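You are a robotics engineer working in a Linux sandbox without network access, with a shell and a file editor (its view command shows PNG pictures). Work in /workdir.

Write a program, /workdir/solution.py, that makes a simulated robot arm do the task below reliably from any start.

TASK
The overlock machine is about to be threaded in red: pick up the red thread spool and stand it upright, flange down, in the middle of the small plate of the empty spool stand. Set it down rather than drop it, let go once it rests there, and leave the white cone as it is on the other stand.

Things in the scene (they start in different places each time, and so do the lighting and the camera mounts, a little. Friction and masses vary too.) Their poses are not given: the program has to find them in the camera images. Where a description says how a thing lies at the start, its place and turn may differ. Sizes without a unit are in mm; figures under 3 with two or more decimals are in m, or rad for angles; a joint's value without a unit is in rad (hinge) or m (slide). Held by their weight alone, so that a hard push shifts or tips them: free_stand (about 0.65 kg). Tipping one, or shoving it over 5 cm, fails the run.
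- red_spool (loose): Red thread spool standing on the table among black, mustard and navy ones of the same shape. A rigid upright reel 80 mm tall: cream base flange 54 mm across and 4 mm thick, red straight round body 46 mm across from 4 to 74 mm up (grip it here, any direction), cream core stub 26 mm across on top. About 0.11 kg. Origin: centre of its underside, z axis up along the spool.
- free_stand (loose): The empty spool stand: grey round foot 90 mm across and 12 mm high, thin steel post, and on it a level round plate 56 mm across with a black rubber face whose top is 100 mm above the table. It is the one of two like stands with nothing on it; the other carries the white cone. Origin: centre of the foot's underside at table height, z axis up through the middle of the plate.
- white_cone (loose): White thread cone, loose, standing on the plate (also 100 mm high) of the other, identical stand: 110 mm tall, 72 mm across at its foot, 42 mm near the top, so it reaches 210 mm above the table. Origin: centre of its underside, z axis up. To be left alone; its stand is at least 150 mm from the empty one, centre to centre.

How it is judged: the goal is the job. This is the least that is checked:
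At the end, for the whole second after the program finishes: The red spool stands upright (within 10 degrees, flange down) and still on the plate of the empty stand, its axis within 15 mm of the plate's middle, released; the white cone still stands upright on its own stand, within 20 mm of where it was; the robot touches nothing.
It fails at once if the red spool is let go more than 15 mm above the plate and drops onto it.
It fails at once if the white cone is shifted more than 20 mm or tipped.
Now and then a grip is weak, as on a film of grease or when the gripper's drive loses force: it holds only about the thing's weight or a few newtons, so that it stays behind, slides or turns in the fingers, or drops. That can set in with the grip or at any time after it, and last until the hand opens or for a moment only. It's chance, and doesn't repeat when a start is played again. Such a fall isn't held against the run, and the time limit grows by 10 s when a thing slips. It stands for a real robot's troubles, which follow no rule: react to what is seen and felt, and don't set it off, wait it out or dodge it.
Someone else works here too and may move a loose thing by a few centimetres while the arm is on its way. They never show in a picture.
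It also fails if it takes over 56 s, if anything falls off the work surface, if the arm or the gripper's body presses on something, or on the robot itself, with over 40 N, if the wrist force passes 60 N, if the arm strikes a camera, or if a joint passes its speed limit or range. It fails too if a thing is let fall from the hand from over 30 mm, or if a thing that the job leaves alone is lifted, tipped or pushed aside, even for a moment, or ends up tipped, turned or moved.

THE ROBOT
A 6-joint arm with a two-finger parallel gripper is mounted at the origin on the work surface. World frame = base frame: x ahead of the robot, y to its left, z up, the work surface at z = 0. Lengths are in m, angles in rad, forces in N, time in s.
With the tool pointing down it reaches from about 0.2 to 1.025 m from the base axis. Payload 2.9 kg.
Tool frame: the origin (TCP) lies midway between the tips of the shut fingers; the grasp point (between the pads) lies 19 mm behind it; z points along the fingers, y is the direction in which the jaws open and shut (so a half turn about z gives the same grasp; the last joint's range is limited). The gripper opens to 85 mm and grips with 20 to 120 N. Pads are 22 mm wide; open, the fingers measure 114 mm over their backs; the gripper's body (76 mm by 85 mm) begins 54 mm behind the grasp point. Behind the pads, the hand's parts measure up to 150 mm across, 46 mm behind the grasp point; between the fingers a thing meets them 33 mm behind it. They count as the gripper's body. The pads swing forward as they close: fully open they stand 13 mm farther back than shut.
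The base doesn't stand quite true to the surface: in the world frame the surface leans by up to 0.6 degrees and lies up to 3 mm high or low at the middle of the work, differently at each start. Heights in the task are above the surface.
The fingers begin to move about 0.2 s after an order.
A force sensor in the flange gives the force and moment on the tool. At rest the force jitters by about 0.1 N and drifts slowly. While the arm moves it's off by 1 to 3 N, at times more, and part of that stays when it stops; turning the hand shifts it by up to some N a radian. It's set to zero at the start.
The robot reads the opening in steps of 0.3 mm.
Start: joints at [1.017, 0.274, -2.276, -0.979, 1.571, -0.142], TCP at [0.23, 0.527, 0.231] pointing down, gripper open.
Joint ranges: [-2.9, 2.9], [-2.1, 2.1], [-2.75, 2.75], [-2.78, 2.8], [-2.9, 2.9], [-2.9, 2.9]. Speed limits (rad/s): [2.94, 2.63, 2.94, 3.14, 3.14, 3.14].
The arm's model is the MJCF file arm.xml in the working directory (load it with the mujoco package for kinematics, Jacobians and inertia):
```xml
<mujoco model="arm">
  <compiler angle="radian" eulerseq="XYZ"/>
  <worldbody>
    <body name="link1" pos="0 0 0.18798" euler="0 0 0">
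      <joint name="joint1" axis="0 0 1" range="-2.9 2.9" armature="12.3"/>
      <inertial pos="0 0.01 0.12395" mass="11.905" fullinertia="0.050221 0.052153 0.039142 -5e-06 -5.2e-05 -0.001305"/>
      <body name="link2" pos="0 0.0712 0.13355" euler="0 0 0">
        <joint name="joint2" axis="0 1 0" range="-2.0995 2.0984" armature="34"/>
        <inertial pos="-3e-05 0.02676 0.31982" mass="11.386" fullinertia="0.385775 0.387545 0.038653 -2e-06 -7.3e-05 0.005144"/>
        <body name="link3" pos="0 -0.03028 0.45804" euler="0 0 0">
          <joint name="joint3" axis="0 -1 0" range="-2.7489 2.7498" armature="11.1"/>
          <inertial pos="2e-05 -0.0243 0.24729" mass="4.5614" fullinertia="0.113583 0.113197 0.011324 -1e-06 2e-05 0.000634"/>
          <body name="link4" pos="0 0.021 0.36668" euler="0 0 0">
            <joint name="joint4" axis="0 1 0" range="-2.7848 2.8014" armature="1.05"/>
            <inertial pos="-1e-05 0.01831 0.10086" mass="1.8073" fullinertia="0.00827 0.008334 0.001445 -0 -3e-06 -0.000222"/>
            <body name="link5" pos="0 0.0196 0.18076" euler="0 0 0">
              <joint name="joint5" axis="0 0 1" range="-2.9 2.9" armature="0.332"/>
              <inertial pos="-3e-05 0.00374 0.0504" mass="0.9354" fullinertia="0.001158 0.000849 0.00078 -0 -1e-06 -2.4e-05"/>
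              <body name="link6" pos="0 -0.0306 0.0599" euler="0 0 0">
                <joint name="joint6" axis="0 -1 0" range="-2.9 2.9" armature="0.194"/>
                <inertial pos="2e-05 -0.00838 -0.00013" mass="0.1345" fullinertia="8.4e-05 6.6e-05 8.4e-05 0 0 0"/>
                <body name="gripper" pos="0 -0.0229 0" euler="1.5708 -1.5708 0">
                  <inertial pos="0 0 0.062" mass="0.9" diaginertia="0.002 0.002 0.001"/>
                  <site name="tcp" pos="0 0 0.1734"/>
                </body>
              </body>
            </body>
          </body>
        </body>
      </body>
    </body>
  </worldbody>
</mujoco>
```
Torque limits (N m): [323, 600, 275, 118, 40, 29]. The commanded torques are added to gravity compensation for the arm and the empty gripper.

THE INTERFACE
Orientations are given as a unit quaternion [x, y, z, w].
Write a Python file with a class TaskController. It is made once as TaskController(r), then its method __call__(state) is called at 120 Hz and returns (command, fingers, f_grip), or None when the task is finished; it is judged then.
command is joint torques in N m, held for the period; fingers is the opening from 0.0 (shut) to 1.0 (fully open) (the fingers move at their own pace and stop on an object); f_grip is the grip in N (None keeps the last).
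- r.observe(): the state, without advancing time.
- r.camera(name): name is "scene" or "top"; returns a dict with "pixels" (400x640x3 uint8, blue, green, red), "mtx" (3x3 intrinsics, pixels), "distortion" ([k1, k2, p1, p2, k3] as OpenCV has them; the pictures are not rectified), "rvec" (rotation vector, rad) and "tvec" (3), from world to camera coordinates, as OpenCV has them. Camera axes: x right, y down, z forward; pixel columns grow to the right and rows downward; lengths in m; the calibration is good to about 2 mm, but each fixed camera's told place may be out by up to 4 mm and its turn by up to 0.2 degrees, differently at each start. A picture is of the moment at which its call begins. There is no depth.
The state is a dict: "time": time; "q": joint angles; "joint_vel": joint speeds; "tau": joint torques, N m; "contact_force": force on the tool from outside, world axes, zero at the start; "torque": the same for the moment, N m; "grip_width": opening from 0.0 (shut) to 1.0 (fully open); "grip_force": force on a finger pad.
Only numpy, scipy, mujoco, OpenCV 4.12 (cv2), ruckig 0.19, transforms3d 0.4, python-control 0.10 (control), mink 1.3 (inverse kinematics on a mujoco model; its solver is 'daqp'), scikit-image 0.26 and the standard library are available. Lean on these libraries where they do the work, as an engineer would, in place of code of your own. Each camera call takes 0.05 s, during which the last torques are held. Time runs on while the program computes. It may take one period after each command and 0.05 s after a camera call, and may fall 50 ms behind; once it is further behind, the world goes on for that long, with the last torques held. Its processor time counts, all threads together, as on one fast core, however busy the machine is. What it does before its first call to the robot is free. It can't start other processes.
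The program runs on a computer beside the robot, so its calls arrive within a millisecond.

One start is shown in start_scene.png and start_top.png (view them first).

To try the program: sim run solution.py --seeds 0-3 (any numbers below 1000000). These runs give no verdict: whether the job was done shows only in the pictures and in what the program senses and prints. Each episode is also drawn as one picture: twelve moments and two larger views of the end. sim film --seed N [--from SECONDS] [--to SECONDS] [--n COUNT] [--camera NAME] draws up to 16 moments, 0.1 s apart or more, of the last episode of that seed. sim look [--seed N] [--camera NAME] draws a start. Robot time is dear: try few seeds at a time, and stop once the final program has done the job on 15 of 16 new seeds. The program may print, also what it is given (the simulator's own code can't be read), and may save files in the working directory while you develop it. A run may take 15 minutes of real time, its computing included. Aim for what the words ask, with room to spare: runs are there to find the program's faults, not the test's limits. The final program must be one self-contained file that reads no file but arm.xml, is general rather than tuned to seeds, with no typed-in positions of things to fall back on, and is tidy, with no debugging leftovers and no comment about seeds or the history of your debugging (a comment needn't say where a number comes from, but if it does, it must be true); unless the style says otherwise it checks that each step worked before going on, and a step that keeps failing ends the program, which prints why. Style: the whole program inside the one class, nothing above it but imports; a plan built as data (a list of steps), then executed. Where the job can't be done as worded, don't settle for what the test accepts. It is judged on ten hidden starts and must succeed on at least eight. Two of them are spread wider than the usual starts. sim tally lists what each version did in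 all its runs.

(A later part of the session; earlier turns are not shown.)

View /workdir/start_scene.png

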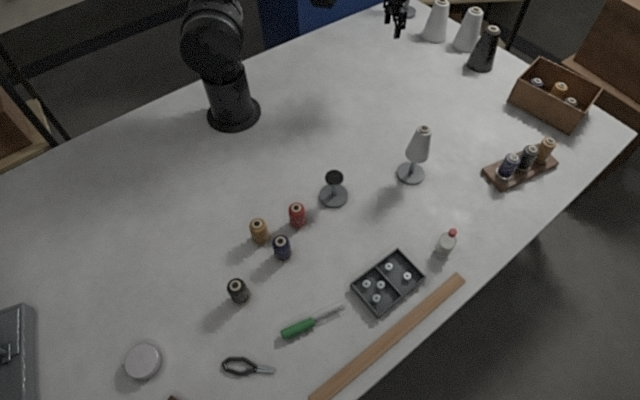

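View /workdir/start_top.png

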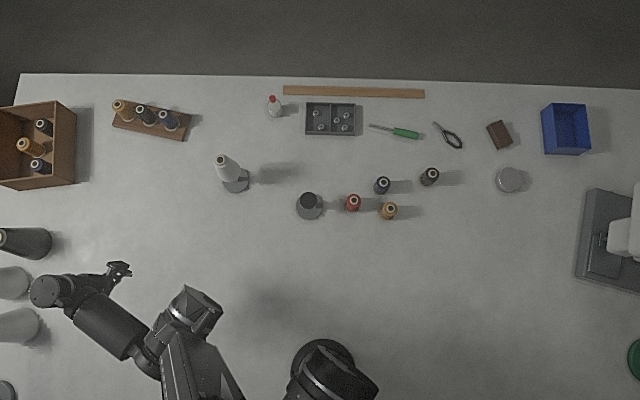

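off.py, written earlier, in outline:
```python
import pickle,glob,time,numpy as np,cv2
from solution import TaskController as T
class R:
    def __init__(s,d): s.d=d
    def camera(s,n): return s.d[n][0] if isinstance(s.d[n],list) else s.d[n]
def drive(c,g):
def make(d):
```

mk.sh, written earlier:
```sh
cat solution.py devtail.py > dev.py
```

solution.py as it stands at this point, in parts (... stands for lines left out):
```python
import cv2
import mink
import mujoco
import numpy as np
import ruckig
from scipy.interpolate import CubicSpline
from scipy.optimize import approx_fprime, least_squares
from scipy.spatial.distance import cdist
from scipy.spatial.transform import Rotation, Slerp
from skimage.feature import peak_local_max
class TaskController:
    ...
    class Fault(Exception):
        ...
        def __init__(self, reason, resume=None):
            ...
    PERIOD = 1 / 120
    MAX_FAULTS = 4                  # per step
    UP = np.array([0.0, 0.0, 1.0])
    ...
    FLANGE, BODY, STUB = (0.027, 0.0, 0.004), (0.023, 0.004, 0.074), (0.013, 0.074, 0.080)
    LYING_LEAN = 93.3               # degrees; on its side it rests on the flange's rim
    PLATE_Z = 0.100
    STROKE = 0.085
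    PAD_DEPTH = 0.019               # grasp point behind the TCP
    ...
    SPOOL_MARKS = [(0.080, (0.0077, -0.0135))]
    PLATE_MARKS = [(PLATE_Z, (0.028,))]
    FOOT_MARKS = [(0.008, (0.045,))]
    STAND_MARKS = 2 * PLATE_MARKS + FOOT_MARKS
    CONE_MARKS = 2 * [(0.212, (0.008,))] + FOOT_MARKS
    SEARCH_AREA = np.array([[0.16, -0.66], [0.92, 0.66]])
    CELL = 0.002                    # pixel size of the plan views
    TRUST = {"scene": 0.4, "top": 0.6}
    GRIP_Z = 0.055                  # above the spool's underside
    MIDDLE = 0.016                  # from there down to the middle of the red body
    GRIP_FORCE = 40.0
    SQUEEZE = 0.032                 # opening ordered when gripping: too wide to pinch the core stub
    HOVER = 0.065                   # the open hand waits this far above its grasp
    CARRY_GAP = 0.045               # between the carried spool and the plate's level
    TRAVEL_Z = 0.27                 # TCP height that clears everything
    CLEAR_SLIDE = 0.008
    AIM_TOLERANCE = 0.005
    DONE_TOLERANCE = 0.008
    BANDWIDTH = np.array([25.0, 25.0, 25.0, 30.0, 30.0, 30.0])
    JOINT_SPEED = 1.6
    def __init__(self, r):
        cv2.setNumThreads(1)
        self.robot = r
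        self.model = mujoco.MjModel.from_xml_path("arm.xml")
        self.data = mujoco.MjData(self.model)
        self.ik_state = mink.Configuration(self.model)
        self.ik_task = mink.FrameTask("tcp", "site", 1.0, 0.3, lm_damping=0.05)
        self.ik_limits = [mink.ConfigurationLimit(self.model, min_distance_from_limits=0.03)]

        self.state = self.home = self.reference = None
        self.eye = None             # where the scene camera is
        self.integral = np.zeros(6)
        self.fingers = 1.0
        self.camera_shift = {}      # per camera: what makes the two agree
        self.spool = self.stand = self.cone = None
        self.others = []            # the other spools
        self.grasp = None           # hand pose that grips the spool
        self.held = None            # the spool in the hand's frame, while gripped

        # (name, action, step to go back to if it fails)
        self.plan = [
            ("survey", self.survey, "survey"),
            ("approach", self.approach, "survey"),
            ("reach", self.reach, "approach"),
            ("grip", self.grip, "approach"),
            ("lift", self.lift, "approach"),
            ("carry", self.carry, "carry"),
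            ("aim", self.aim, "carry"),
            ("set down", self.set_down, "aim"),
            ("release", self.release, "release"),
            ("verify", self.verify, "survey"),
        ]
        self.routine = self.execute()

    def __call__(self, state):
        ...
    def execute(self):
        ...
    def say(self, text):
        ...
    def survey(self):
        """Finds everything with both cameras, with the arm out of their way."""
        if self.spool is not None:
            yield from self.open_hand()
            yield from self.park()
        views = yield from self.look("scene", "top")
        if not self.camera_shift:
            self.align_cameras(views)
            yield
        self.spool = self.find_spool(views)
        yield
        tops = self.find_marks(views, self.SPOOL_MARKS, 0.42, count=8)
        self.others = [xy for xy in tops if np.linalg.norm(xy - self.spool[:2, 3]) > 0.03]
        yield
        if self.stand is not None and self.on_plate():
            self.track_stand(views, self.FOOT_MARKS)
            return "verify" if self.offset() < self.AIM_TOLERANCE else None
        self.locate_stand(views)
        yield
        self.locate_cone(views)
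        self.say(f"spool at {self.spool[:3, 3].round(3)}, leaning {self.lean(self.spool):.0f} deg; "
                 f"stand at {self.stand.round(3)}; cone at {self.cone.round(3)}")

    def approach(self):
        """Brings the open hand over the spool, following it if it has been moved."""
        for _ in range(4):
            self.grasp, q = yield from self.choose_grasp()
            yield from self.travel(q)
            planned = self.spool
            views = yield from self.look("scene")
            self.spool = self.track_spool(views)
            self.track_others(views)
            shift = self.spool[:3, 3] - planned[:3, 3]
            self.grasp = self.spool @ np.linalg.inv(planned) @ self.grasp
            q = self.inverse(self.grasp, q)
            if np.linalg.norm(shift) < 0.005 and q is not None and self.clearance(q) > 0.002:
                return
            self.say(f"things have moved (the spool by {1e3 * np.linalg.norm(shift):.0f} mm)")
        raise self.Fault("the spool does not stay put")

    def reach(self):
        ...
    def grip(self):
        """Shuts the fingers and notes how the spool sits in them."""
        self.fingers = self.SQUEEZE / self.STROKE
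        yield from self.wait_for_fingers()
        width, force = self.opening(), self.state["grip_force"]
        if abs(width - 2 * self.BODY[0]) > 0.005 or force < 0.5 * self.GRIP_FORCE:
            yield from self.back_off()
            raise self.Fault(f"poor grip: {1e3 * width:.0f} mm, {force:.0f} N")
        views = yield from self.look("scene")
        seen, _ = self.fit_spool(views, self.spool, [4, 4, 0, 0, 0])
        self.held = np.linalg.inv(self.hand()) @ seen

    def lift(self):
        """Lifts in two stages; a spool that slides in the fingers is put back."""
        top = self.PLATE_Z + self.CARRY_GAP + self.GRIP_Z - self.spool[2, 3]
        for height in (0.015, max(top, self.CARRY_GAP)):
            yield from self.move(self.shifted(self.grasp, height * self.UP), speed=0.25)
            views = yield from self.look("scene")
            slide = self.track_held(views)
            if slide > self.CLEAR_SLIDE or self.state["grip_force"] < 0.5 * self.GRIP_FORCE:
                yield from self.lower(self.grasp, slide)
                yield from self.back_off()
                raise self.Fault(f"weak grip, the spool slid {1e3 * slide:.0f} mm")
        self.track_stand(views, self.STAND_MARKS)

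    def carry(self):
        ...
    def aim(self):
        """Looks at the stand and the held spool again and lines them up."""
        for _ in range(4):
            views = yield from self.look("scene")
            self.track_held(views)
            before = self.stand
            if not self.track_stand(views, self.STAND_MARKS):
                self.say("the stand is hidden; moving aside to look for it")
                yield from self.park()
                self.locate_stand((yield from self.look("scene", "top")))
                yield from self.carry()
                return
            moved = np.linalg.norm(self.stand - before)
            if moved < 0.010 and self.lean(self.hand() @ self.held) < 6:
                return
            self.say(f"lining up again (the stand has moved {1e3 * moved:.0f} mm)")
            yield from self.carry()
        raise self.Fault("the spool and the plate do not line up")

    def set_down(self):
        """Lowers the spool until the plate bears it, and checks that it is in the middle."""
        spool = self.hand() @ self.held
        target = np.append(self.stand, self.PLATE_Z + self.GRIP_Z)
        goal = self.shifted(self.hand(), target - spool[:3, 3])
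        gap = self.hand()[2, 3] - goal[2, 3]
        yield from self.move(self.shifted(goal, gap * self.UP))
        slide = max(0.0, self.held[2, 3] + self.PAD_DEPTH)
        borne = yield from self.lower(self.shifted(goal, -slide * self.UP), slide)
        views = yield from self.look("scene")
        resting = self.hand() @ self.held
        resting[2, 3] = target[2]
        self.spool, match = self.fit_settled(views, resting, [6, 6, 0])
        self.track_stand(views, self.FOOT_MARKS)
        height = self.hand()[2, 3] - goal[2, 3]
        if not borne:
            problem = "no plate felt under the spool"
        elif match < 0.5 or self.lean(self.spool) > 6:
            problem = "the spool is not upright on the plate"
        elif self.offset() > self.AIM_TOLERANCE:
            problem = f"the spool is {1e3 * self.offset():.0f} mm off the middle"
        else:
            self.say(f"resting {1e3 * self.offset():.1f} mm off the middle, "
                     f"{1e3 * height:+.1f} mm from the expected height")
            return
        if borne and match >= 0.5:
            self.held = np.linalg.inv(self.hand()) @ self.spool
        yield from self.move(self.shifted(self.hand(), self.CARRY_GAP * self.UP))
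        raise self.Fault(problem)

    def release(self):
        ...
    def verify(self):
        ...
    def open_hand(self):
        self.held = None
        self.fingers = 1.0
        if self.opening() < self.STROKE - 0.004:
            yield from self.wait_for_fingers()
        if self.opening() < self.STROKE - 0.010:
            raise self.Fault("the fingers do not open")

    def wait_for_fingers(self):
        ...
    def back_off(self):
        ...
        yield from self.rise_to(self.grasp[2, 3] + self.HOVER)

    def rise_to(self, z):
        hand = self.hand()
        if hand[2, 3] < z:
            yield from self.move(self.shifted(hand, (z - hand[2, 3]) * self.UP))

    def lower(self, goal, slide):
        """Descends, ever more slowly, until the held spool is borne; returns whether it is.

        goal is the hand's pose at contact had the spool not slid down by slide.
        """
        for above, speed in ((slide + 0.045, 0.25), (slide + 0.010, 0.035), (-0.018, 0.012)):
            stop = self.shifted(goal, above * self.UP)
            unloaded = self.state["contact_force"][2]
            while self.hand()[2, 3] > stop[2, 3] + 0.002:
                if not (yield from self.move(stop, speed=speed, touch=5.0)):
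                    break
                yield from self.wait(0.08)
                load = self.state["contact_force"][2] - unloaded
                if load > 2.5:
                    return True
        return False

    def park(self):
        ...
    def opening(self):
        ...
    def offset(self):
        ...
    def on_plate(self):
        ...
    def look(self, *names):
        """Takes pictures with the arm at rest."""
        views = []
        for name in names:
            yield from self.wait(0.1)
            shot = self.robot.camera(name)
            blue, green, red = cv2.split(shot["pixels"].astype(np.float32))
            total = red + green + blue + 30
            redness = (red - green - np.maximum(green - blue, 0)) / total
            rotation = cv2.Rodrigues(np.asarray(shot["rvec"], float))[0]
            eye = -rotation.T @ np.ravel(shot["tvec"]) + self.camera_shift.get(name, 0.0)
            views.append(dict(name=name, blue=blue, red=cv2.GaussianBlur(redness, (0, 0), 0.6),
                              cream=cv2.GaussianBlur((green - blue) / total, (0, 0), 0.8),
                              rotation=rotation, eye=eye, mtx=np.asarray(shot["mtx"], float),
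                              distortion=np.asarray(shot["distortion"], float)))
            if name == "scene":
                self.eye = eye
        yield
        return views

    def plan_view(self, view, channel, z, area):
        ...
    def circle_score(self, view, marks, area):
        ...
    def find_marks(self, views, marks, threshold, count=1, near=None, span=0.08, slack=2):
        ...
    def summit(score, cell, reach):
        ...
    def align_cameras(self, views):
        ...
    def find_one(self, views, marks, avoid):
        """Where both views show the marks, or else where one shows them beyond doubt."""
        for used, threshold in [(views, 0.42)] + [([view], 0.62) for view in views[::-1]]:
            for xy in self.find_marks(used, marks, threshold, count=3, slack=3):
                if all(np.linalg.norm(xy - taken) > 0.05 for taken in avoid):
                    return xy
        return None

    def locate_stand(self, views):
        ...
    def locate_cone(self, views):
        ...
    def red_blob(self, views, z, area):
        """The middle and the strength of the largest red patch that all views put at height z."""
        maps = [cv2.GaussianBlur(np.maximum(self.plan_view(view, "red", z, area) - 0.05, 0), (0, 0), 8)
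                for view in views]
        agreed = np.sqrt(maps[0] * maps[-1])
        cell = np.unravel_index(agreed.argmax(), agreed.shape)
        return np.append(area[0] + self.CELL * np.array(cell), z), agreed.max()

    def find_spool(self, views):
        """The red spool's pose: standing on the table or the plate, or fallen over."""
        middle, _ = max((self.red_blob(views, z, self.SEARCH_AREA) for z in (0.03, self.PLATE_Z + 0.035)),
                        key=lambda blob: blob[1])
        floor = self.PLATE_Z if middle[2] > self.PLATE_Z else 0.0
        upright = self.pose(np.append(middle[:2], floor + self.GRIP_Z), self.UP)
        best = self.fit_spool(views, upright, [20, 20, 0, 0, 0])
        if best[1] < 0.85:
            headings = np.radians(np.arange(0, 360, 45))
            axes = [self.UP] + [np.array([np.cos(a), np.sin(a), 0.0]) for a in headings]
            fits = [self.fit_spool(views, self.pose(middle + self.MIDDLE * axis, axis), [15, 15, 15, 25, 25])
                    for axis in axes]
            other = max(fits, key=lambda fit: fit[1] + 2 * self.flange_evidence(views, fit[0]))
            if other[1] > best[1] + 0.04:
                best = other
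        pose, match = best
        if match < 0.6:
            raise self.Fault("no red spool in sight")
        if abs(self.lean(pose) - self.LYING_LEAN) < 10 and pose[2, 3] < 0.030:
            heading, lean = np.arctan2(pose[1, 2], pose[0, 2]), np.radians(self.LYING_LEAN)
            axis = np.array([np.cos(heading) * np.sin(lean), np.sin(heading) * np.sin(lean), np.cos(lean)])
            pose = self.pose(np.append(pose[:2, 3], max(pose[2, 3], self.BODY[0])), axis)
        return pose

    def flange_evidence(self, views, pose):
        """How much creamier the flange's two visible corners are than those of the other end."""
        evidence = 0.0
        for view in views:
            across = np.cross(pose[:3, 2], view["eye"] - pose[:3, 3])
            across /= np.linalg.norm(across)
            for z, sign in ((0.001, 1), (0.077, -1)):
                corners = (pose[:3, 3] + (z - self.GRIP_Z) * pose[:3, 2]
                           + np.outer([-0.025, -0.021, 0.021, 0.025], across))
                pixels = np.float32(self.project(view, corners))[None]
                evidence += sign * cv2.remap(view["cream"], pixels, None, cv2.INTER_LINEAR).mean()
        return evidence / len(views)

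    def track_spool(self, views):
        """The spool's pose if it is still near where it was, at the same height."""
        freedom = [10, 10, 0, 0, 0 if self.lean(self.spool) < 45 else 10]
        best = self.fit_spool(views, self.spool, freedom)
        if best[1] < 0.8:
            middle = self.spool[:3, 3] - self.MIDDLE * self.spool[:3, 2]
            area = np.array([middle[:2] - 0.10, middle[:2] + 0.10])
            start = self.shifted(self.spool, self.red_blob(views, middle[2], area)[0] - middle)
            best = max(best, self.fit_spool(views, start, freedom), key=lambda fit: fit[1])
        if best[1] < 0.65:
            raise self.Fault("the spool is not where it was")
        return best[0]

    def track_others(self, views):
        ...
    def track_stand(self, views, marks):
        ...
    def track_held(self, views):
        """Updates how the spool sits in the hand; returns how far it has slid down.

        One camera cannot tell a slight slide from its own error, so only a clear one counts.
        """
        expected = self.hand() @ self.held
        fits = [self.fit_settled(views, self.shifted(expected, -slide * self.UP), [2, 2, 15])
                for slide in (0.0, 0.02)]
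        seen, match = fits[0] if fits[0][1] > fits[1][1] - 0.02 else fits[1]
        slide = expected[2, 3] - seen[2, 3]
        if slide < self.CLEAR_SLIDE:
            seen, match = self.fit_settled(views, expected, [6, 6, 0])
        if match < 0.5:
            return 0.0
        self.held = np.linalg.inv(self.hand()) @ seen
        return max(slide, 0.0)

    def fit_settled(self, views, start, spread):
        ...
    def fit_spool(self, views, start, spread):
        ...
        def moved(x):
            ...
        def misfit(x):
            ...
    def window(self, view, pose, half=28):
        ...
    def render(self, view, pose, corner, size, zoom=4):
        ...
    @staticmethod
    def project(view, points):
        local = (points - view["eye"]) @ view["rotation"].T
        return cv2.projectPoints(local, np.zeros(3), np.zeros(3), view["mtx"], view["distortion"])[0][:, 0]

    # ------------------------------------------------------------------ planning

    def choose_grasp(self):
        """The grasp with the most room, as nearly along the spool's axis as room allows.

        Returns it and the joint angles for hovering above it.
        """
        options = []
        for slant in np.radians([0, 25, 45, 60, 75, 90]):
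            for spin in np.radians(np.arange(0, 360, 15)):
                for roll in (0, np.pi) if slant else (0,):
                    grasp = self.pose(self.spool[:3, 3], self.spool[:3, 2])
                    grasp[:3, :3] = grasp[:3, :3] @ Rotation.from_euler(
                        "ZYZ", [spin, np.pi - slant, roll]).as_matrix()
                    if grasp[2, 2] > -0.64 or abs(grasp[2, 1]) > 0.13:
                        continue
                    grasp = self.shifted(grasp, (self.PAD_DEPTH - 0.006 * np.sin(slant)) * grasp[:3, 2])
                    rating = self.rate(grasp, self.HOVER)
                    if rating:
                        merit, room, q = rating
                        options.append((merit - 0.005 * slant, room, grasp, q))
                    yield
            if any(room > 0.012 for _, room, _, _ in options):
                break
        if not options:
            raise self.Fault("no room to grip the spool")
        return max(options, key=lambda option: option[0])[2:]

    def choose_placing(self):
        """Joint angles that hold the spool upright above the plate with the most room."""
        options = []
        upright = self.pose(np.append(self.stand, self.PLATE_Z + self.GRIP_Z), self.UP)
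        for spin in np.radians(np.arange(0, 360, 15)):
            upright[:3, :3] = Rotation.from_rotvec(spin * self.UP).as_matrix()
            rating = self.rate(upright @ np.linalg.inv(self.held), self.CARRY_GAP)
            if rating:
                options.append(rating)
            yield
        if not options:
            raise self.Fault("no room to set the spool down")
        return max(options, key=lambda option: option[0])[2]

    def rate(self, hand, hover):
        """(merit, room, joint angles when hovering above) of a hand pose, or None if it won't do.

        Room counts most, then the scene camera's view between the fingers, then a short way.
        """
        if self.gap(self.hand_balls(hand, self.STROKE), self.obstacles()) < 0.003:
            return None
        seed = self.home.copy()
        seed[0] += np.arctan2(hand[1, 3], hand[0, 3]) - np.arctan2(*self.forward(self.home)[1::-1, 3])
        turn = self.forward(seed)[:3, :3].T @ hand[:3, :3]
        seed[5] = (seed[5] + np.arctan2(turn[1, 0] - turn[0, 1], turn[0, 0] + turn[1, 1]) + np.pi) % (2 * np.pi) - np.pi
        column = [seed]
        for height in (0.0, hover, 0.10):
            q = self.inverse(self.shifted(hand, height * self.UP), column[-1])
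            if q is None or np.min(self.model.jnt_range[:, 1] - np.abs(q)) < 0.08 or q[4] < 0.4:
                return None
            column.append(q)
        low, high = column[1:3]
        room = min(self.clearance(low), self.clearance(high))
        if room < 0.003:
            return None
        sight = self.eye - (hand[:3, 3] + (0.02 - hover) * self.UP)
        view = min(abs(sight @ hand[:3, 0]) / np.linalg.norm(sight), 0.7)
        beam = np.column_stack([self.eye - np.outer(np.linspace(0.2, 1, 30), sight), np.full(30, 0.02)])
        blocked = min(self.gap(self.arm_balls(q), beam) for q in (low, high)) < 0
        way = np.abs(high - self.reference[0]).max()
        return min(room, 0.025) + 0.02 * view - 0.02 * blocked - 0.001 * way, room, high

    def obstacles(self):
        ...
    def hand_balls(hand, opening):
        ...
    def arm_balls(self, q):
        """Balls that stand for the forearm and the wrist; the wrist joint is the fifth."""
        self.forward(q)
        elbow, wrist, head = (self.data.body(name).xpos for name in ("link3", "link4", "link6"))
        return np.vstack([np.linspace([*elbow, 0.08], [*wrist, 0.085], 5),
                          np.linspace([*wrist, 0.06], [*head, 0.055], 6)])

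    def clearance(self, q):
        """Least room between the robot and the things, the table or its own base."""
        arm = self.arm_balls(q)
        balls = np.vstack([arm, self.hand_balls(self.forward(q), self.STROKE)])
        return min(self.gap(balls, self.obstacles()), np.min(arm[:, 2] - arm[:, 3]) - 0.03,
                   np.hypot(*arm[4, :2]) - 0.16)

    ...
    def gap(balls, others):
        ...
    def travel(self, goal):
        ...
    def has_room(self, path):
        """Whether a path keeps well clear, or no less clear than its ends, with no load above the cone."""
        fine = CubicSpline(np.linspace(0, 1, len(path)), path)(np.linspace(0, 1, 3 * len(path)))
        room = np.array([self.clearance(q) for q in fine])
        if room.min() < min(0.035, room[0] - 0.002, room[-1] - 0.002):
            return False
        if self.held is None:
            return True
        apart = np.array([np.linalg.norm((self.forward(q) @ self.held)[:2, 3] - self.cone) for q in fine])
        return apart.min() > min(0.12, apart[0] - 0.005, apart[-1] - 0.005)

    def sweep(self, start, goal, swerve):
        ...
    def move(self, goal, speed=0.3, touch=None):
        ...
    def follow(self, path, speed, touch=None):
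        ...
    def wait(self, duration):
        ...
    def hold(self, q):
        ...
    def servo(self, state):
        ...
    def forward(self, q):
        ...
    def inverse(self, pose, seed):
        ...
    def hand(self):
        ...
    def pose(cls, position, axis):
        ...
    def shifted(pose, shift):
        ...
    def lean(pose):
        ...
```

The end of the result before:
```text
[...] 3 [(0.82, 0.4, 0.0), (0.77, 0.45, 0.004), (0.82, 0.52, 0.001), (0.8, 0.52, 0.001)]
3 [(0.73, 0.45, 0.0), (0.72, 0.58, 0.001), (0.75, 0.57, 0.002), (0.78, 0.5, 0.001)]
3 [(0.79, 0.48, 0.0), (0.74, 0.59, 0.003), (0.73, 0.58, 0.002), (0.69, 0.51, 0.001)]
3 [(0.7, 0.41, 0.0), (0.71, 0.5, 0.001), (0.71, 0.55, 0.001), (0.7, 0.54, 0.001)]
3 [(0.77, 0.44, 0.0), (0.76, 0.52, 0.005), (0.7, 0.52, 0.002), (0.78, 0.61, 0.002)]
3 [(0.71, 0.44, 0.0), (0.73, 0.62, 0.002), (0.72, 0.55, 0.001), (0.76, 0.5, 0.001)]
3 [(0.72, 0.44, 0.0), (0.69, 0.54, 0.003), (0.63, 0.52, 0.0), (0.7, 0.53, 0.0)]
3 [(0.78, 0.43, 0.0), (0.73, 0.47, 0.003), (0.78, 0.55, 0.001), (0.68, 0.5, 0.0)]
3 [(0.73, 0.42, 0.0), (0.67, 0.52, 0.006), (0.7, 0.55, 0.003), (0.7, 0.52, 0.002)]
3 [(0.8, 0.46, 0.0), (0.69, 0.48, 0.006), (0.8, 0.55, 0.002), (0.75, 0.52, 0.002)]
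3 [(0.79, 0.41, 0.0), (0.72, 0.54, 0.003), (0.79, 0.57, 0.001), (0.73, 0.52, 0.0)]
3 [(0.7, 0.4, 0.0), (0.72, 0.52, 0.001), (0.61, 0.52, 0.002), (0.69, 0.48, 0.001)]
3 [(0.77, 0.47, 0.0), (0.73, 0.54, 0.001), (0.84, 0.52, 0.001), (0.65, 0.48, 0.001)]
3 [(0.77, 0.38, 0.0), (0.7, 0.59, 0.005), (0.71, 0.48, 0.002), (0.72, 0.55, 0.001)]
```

```bash
cd /workdir; sed -i 's/\[(\[view\], 0.62) for/[([view], 0.65) for/' solution.py; sh mk.sh; cat dev.py droptail.py > droptest.py; sim run droptest.py --seeds 21-26 | grep -v drawn
```

```text
seed 21: ran (31.85 s, 1.19 s of it while the program computed)
  peaks (forces smoothed over 0.04 s; joint_speed as a share of its limit): {'wrist_N': 8.52, 'joint_speed': 0.51}
  printed:
    id 569642531
    [  0.5 s] spool at [ 0.552 -0.011  0.055], leaning 0 deg; stand at [0.488 0.196]; cone at [0.541 0.325]
    [  9.7 s] carry failed: the spool slipped out of the fingers
    [ 13.7 s] spool at [0.558 0.098 0.023], leaning 93 deg; stand at [0.487 0.196]; cone at [0.541 0.325]
    [ 28.1 s] resting 3.0 mm off the middle, -2.8 mm from the expected height
    [ 30.5 s] done: the spool stands 6.6 mm from the plate's middle
seed 22: ran (34.15 s, 1.29 s of it while the program computed)
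  peaks (forces smoothed over 0.04 s; joint_speed as a share of its limit): {'wrist_N': 9.07, 'joint_speed': 0.52}
  printed:
    id 569643630
    [  0.5 s] spool at [ 0.472 -0.041  0.055], leaning 0 deg; stand at [0.568 0.288]; cone at [0.48  0.089]
    [ 11.2 s] carry failed: the spool slipped out of the fingers
    [ 15.7 s] spool at [ 0.532 -0.057  0.023], leaning 93 deg; stand at [0.568 0.288]; cone at [0.479 0.089]
    [ 30.4 s] resting 1.1 mm off the middle, +1.2 mm from the expected height
    [ 32.8 s] done: the spool stands 4.2 mm from the plate's middle
seed 23: ran (31.96 s, 1.4 s of it while the program computed)
  peaks (forces smoothed over 0.04 s; joint_speed as a share of its limit): {'wrist_N': 8.56, 'joint_speed': 0.52}; upsets: ['red_spool was moved 27 mm at 3.0 s']
  printed:
    id 569642540
    [  0.6 s] spool at [ 0.648 -0.219  0.055], leaning 0 deg; stand at [0.498 0.192]; cone at [0.585 0.352]
    [  4.0 s] things have moved (the spool by 27 mm)
    [ 11.8 s] carry failed: the spool slipped out of the fingers
    [ 16.2 s] spool at [ 0.551 -0.032  0.023], leaning 93 deg; stand at [0.498 0.192]; cone at [0.585 0.352]
    [ 28.2 s] resting 2.2 mm off the middle, +3.2 mm from the expected height
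    [ 30.6 s] done: the spool stands 1.3 mm from the plate's middle
seed 24: ran (21.5 s, 2.83 s of it while the program computed)
  peaks (forces smoothed over 0.04 s; joint_speed as a share of its limit): {'wrist_N': 8.95, 'joint_speed': 0.32}; upsets: ['red_spool was moved 35 mm at 2.7 s']
  printed:
    id 569656857
    [  0.5 s] spool at [ 0.535 -0.194  0.055], leaning 0 deg; stand at [0.501 0.431]; cone at [0.444 0.121]
    [  3.7 s] things have moved (the spool by 37 mm)
    [ 11.7 s] carry failed: the spool slipped out of the fingers
    [ 16.1 s] spool at [0.532 0.123 0.023], leaning 93 deg; stand at [0.501 0.431]; cone at [0.444 0.121]
    [ 16.3 s] approach failed: no room to grip the spool
    [ 17.5 s] spool at [0.531 0.124 0.025], leaning 93 deg; stand at [0.501 0.431]; cone at [0.444 0.121]
    [ 17.6 s] approach failed: no room to grip the spool
    [ 18.8 s] spool at [0.532 0.123 0.024], leaning 93 deg; stand at [0.501 0.431]; cone at [0.444 0.121]
    [ 18.9 s] approach failed: no room to grip the spool
    [ 20.0 s] spool at [0.532 0.124 0.024], leaning 93 deg; stand at [0.501 0.432]; cone at [0.444 0.121]
    [ 20.2 s] approach failed: no room to grip the spool
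    [ 20.2 s] giving up, 'approach' keeps failing: no room to grip the spool
seed 25: ran (22.0 s, 2.98 s of it while the program computed)
  peaks (forces smoothed over 0.04 s; joint_speed as a share of its limit): {'wrist_N': 7.54, 'joint_speed': 0.36}
  printed:
    id 571741774
    [  0.5 s] spool at [ 0.49  -0.266  0.055], leaning 0 deg; stand at [0.463 0.011]; cone at [0.52  0.273]
    [ 12.1 s] carry failed: the spool slipped out of the fingers
    [ 16.5 s] spool at [ 0.507 -0.069  0.027], leaning 93 deg; stand at [0.463 0.011]; cone at [0.52  0.273]
    [ 16.7 s] approach failed: no room to grip the spool
    [ 17.7 s] spool at [ 0.508 -0.069  0.029], leaning 93 deg; stand at [0.463 0.011]; cone at [0.52  0.273]
    [ 17.9 s] approach failed: no room to grip the spool
    [ 19.1 s] spool at [ 0.507 -0.068  0.028], leaning 82 deg; stand at [0.463 0.011]; cone at [0.52  0.273]
    [ 19.2 s] approach failed: no room to grip the spool
    [ 20.5 s] spool at [ 0.508 -0.068  0.029], leaning 83 deg; stand at [0.463 0.011]; cone at [0.52  0.273]
    [ 20.7 s] approach failed: no room to grip the spool
    [ 20.7 s] giving up, 'approach' keeps failing: no room to grip the spool
seed 26: ran (20.36 s, 2.35 s of it while the program computed)
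  peaks (forces smoothed over 0.04 s; joint_speed as a share of its limit): {'wrist_N': 8.95, 'joint_speed': 0.34}
  printed:
    id 572502381
    [  0.6 s] spool at [ 0.42  -0.328  0.055], leaning 0 deg; stand at [0.558 0.047]; cone at [0.61  0.348]
    [ 10.9 s] carry failed: the spool slipped out of the fingers
    [ 15.4 s] spool at [ 0.494 -0.219  0.024], leaning 93 deg; stand at [0.558 0.047]; cone at [0.61  0.348]
    [ 15.5 s] approach failed: no room to grip the spool
    [ 16.4 s] spool at [ 0.494 -0.219  0.024], leaning 93 deg; stand at [0.558 0.047]; cone at [0.61  0.348]
    [ 16.6 s] approach failed: no room to grip the spool
    [ 17.7 s] spool at [ 0.493 -0.219  0.025], leaning 93 deg; stand at [0.558 0.047]; cone at [0.61  0.348]
    [ 17.9 s] approach failed: no room to grip the spool
    [ 18.9 s] spool at [ 0.493 -0.219  0.024], leaning 93 deg; stand at [0.558 0.047]; cone at [0.61  0.348]
    [ 19.1 s] approach failed: no room to grip the spool
    [ 19.1 s] giving up, 'approach' keeps failing: no room to grip the spool
6 run
```

```bash
cd /workdir; cat > off8.py <<'E'
from off import *
import sys
ims=[]
def load(id):
    L,P=pickle.load(open(f'log/{id}.pkl','rb'))
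    S=[p for p in P if p[0]=='survey'][2:4]
    c=make({p[1]:p[2] for p in S}|{'st':S[0][3]}); c.home=L[0][1]['q']; c.camera_shift=S[0][7]; drive(c,c.survey()); return c,S
if __name__=='__main__':
  for id in sys.argv[1:]:
    c,S=load(id); v=drive(c,c.look('scene','top')); print(c.spool[:3,2],np.array(c.others)-c.spool[:2,3])
    ims.append(np.vstack([cv2.getRectSubPix(s[2]['pixels'],(101,101),tuple(c.project(w,c.spool[None,:3,3])[0]))*1.4 for w,s in zip(v,S)]))
  cv2.imwrite('pics/z.png',cv2.resize(np.clip(np.hstack(ims),0,255).astype(np.uint8),None,fx=4,fy=4,interpolation=2))
E
OMP_NUM_THREADS=1 python off8.py 569656857 571741774 572502381
```

View /workdir/pics/z.png

```text
[ 15.7 s] spool at [0.532 0.124 0.024], leaning 93 deg; stand at [0.501 0.431]; cone at [0.444 0.121]
[-0.657  0.751 -0.058] [[-0.101 -0.374]
 [ 0.091 -0.214]
 [-0.113 -0.166]]
[ 16.1 s] spool at [ 0.507 -0.069  0.03 ], leaning 93 deg; stand at [0.463 0.011]; cone at [0.52  0.273]
[-0.236  0.97  -0.058] [[ 0.063 -0.022]
 [ 0.128 -0.239]
 [-0.043 -0.052]
 [ 0.277  0.618]]
[ 15.1 s] spool at [ 0.494 -0.219  0.024], leaning 93 deg; stand at [0.558 0.047]; cone at [0.61  0.348]
[-0.442 -0.895 -0.058] [[ 0.125  0.134]
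 [ 0.05  -0.072]
 [-0.015  0.144]]
```

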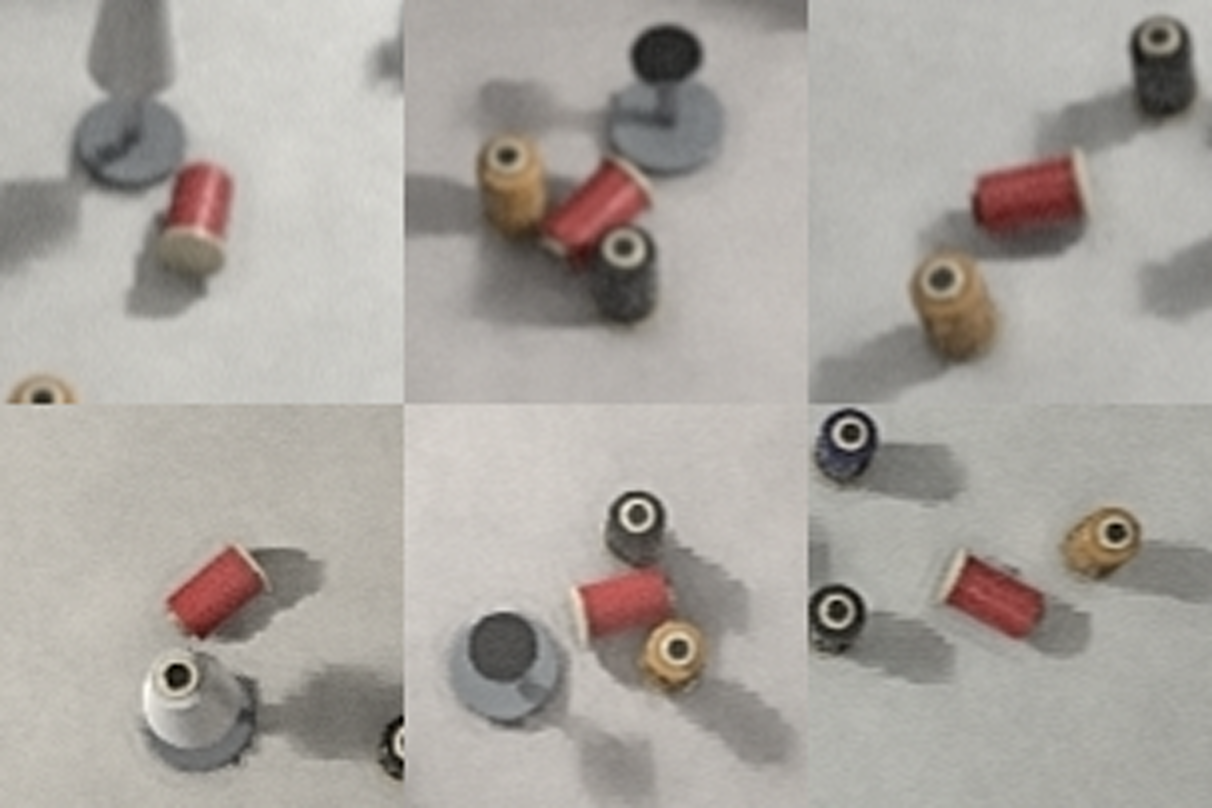

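```bash
cd /workdir; python - <<'E'
s=open('solution.py').read()
def rep(a,b):
    global s
    assert s.count(a)==1,(s.count(a),a); s=s.replace(a,b)
def block(a,b,new):
    global s
    i=s.index(a);j=s.index(b,i); s=s[:i]+new+s[j:]
block("    def choose_grasp","    def choose_placing",'''    def choose_grasp(self):
        """Picks a grasp from the first styles that leave room; returns joint angles above it."""
        options = []
        for rank, (opening, lowered, slant) in enumerate(self.GRASP_STYLES):
            slant = np.radians(slant)
            spool = self.pose(self.spool[:3, 3] - lowered * self.spool[:3, 2], self.spool[:3, 2])
            for spin in np.radians(np.arange(0, 360, 15)):
                for roll in (0, np.pi) if slant else (0,):
                    grasp = spool.copy()
                    grasp[:3, :3] @= Rotation.from_euler("ZYZ", [spin, np.pi - slant, roll]).as_matrix()
                    if self.lean(grasp) < 130 or abs(grasp[2, 1]) > 0.13:
                        continue    # the hand must come from above with its jaws level
                    grasp = self.shifted(grasp, (self.PAD_DEPTH - 0.006 * np.sin(slant)) * grasp[:3, 2])
                    rating = self.rate(grasp, self.HOVER, opening)
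                    if rating:
                        merit, room, q = rating
                        options.append((merit - 0.001 * rank, room, opening, grasp, q))
                    yield
            if any(option[1] > 0.012 for option in options):
                break
        if not options:
            raise self.Fault("no room to grip the spool")
        _, _, self.span, self.grasp, q = max(options, key=lambda option: option[0])
        return q

''')
rep("            self.grasp, q = yield from self.choose_grasp()\n","            q = yield from self.choose_grasp()\n            self.fingers = self.span / self.STROKE\n")
rep("    HOVER = ","""    # Best first: (opening, how far below GRIP_Z, degrees between the hand and the spool's axis).
    GRASP_STYLES = [(0.085, 0.0, 0), (0.085, 0.0, 25), (0.085, 0.0, 45), (0.085, 0.0, 60),
                    (0.066, 0.0, 0), (0.066, 0.0, 25), (0.066, 0.0, 45), (0.066, 0.0, 60),
                    (0.085, 0.0, 75), (0.066, 0.0, 75), (0.066, 0.02, 75),
                    (0.085, 0.0, 90), (0.066, 0.0, 90), (0.066, 0.02, 90)]
    HOVER = """)
rep("        self.fingers = 1.0\n        self.camera","        self.fingers = 1.0\n        self.span = self.STROKE     # opening of the open hand\n        self.camera")
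rep("""        self.fingers = 1.0
        if self.opening() < self.STROKE - 0.004:
            yield from self.wait_for_fingers()
        if self.opening() < self.STROKE - 0.010:""","""        self.fingers = self.span / self.STROKE
        if self.opening() < self.span - 0.004:
            yield from self.wait_for_fingers()
        if self.opening() < self.span - 0.008:""")
rep("def rate(self, hand, hover)","def rate(self, hand, hover, opening)")
rep("self.hand_balls(hand, self.STROKE)","self.hand_balls(hand, opening)")
rep("self.held), self.CARRY_GAP)","self.held), self.CARRY_GAP, self.span)")
rep("min(self.clearance(low), self.clearance(high))","min(self.clearance(low, opening), self.clearance(high, opening))")
rep("def clearance(self, q):","def clearance(self, q, opening):")
rep("self.forward(q), self.STROKE)","self.forward(q), opening)")
rep("self.clearance(q) > 0.002","self.clearance(q, self.span) > 0.002")
rep("self.clearance(q) for","self.clearance(q, self.span) for")
rep("""        slide = max(0.0, self.held[2, 3] + self.PAD_DEPTH)
        borne = yield from self.lower(self.shifted(goal, -slide * self.UP), slide)""","""        borne = yield from self.lower(self.shifted(goal, -self.slid * self.UP))""")
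rep("self.lower(self.grasp, slide)","self.lower(self.grasp)")
rep("def lower(self, goal, slide)","def lower(self, goal)")
rep("had the spool not slid down by slide.","had the spool not slid in the fingers.")
rep("((slide + 0.045, 0.25), (slide + 0.010, 0.035)","((self.slid + 0.045, 0.25), (self.slid + 0.010, 0.035)")
rep("""            slide = self.track_held(views)
            if slide > self.CLEAR_SLIDE or""","""            self.track_held(views)
            if self.slid or""")
rep("{1e3 * slide:.0f} mm","{1e3 * self.slid:.0f} mm")
rep("sits in the hand; returns how far it has slid down.","sits in the hand, where it may have slid or turned.")
rep("""        if slide < self.CLEAR_SLIDE:
            seen, match = self.fit_settled(views, expected, [6, 6, 0])
        if match < 0.5:
            return 0.0
        self.held = np.linalg.inv(self.hand()) @ seen
        return max(slide, 0.0)
""","""        if slide < self.CLEAR_SLIDE:
            slide = 0.0
            seen, match = self.fit_settled(views, expected, [6, 6, 0])
        if match > 0.5:
            self.held = np.linalg.inv(self.hand()) @ seen
            self.slid += slide
""")
rep("""        seen, _ = self.fit_spool(views, self.spool, [4, 4, 0, 0, 0])
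        self.held = np.linalg.inv(self.hand()) @ seen
""","""        seen, _ = self.fit_spool(views, self.spool, [4, 4, 0, 0, 0])
        self.held, self.slid = np.linalg.inv(self.hand()) @ seen, 0.0
""")
rep("while gripped\n","while gripped\n        self.slid = 0.0             # how far it has slid down since it was gripped\n")
block("    def flange_evidence","    def track_spool",'''    def flange_evidence(self, views, pose):
        """How much creamier the corners of the flange's end are than those of the other end.

        Corners beside another spool, which may be the mustard one, are left out.
        """
        ends = []
        for z in (0.001, 0.077):
            samples = []
            for view in views:
                across = np.cross(pose[:3, 2], view["eye"] - pose[:3, 3])
                corners = (pose[:3, 3] + (z - self.GRIP_Z) * pose[:3, 2]
                           + np.outer([-0.025, -0.021, 0.021, 0.025], across / np.linalg.norm(across)))
                pixels = np.float32(self.project(view, corners))[None]
                cream = cv2.remap(view["cream"], pixels, None, cv2.INTER_LINEAR)[0] - np.median(view["cream"])
                samples += [value for value, corner in zip(cream, corners)
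                            if all(np.linalg.norm(corner[:2] - xy) > 0.05 for xy in self.others)]
            if not samples:
                return 0.0
            ends.append(np.mean(samples))
        return np.clip(ends[0] - ends[1], -0.006, 0.006)

''')
rep("""        self.spool = self.find_spool(views)
        yield
        tops = self.find_marks(views, self.SPOOL_MARKS, 0.42, count=8)
        self.others = [xy for xy in tops if np.linalg.norm(xy - self.spool[:2, 3]) > 0.03]
        yield
""","""        middle, _ = max((self.red_blob(views, z, self.SEARCH_AREA) for z in (0.03, self.PLATE_Z + 0.035)),
                        key=lambda blob: blob[1])
        yield
        tops = self.find_marks(views, self.SPOOL_MARKS, 0.42, count=8)
        self.others = [xy for xy in tops if np.linalg.norm(xy - middle[:2]) > 0.03]
        yield
        self.spool = self.find_spool(views, middle)
        yield
""")
block("    def find_spool","        floor =",'''    def find_spool(self, views, middle):
        """The pose of the red spool around middle: standing on the table or the plate, or fallen."""
''')
rep("cream=cv2.GaussianBlur((green - blue) / total, (0, 0), 0.8),","cream=cream - np.median(cream[::4, ::4]),")
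rep("            rotation = cv2.Rod","            cream = cv2.GaussianBlur((green - blue) / total, (0, 0), 0.8)\n            rotation = cv2.Rod")
rep('[0] - np.median(view["cream"])','[0]')
open('solution.py','w').write(s)
E
cat > off9.py <<'E'
from off8 import *
T.say=lambda s,t:None
for id in '569656857 571741774 572502381 542786907 542782054 542787253 569642531 569643630 569642540'.split():
    c,S=load(id); v=drive(c,c.look('scene','top')); print(id,c.spool[:3,2],round(c.flange_evidence(v,c.spool),4),end=' ')
    try:
        t=time.time();q=drive(c,c.choose_grasp()); print('span',c.span,'slant',round(np.degrees(np.arccos(-c.grasp[:3,2]@c.spool[:3,2]))),'room',round(c.clearance(c.inverse(c.grasp,q),c.span),3),round(time.time()-t,2),end=' ')
        c.held=np.linalg.inv(c.grasp)@c.spool; print(drive(c,c.choose_placing()))
    except T.Fault as f: print(f)
E
OMP_NUM_THREADS=1 python off9.py
```

```text
569656857 [-0.657  0.751 -0.058] 0.006 no room to grip the spool
571741774 [ 0.283 -0.957 -0.058] 0.0 no room to grip the spool
572502381 [-0.442 -0.895 -0.058] 0.006 span 0.066 slant 90 room 0.021 0.04 [-0.431  0.723 -1.576  0.842  2.71  -0.   ]
542786907 [ 0.998  0.006 -0.058] 0.006 span 0.085 slant 45 room 0.058 0.01 [ 0.501  0.793 -2.567 -2.062  0.825  1.179]
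542782054 [ 0.297 -0.953 -0.058] 0.006 span 0.085 slant 45 room 0.061 0.01 [ 0.632  0.87  -2.504 -2.186  0.867  1.014]
542787253 [-0.553 -0.832 -0.058] 0.006 span 0.085 slant 60 room 0.028 0.01 [ 0.548  0.432 -2.229 -0.636  0.59  -1.039]
569642531 [ 0.609 -0.791 -0.058] 0.0049 span 0.085 slant 45 room 0.059 0.01 [ 0.467  1.009 -2.576 -2.515  0.938  0.823]
569643630 [-0.718 -0.694 -0.058] 0.0057 span 0.066 slant 75 room 0.021 0.02 [ 0.643  0.686 -1.617  0.213  0.458 -0.574]
569642540 [-0.552 -0.832 -0.058] 0.0059 span 0.085 slant 60 room 0.017 0.01 [ 0.548  0.432 -2.229 -0.635  0.59  -1.038]
```

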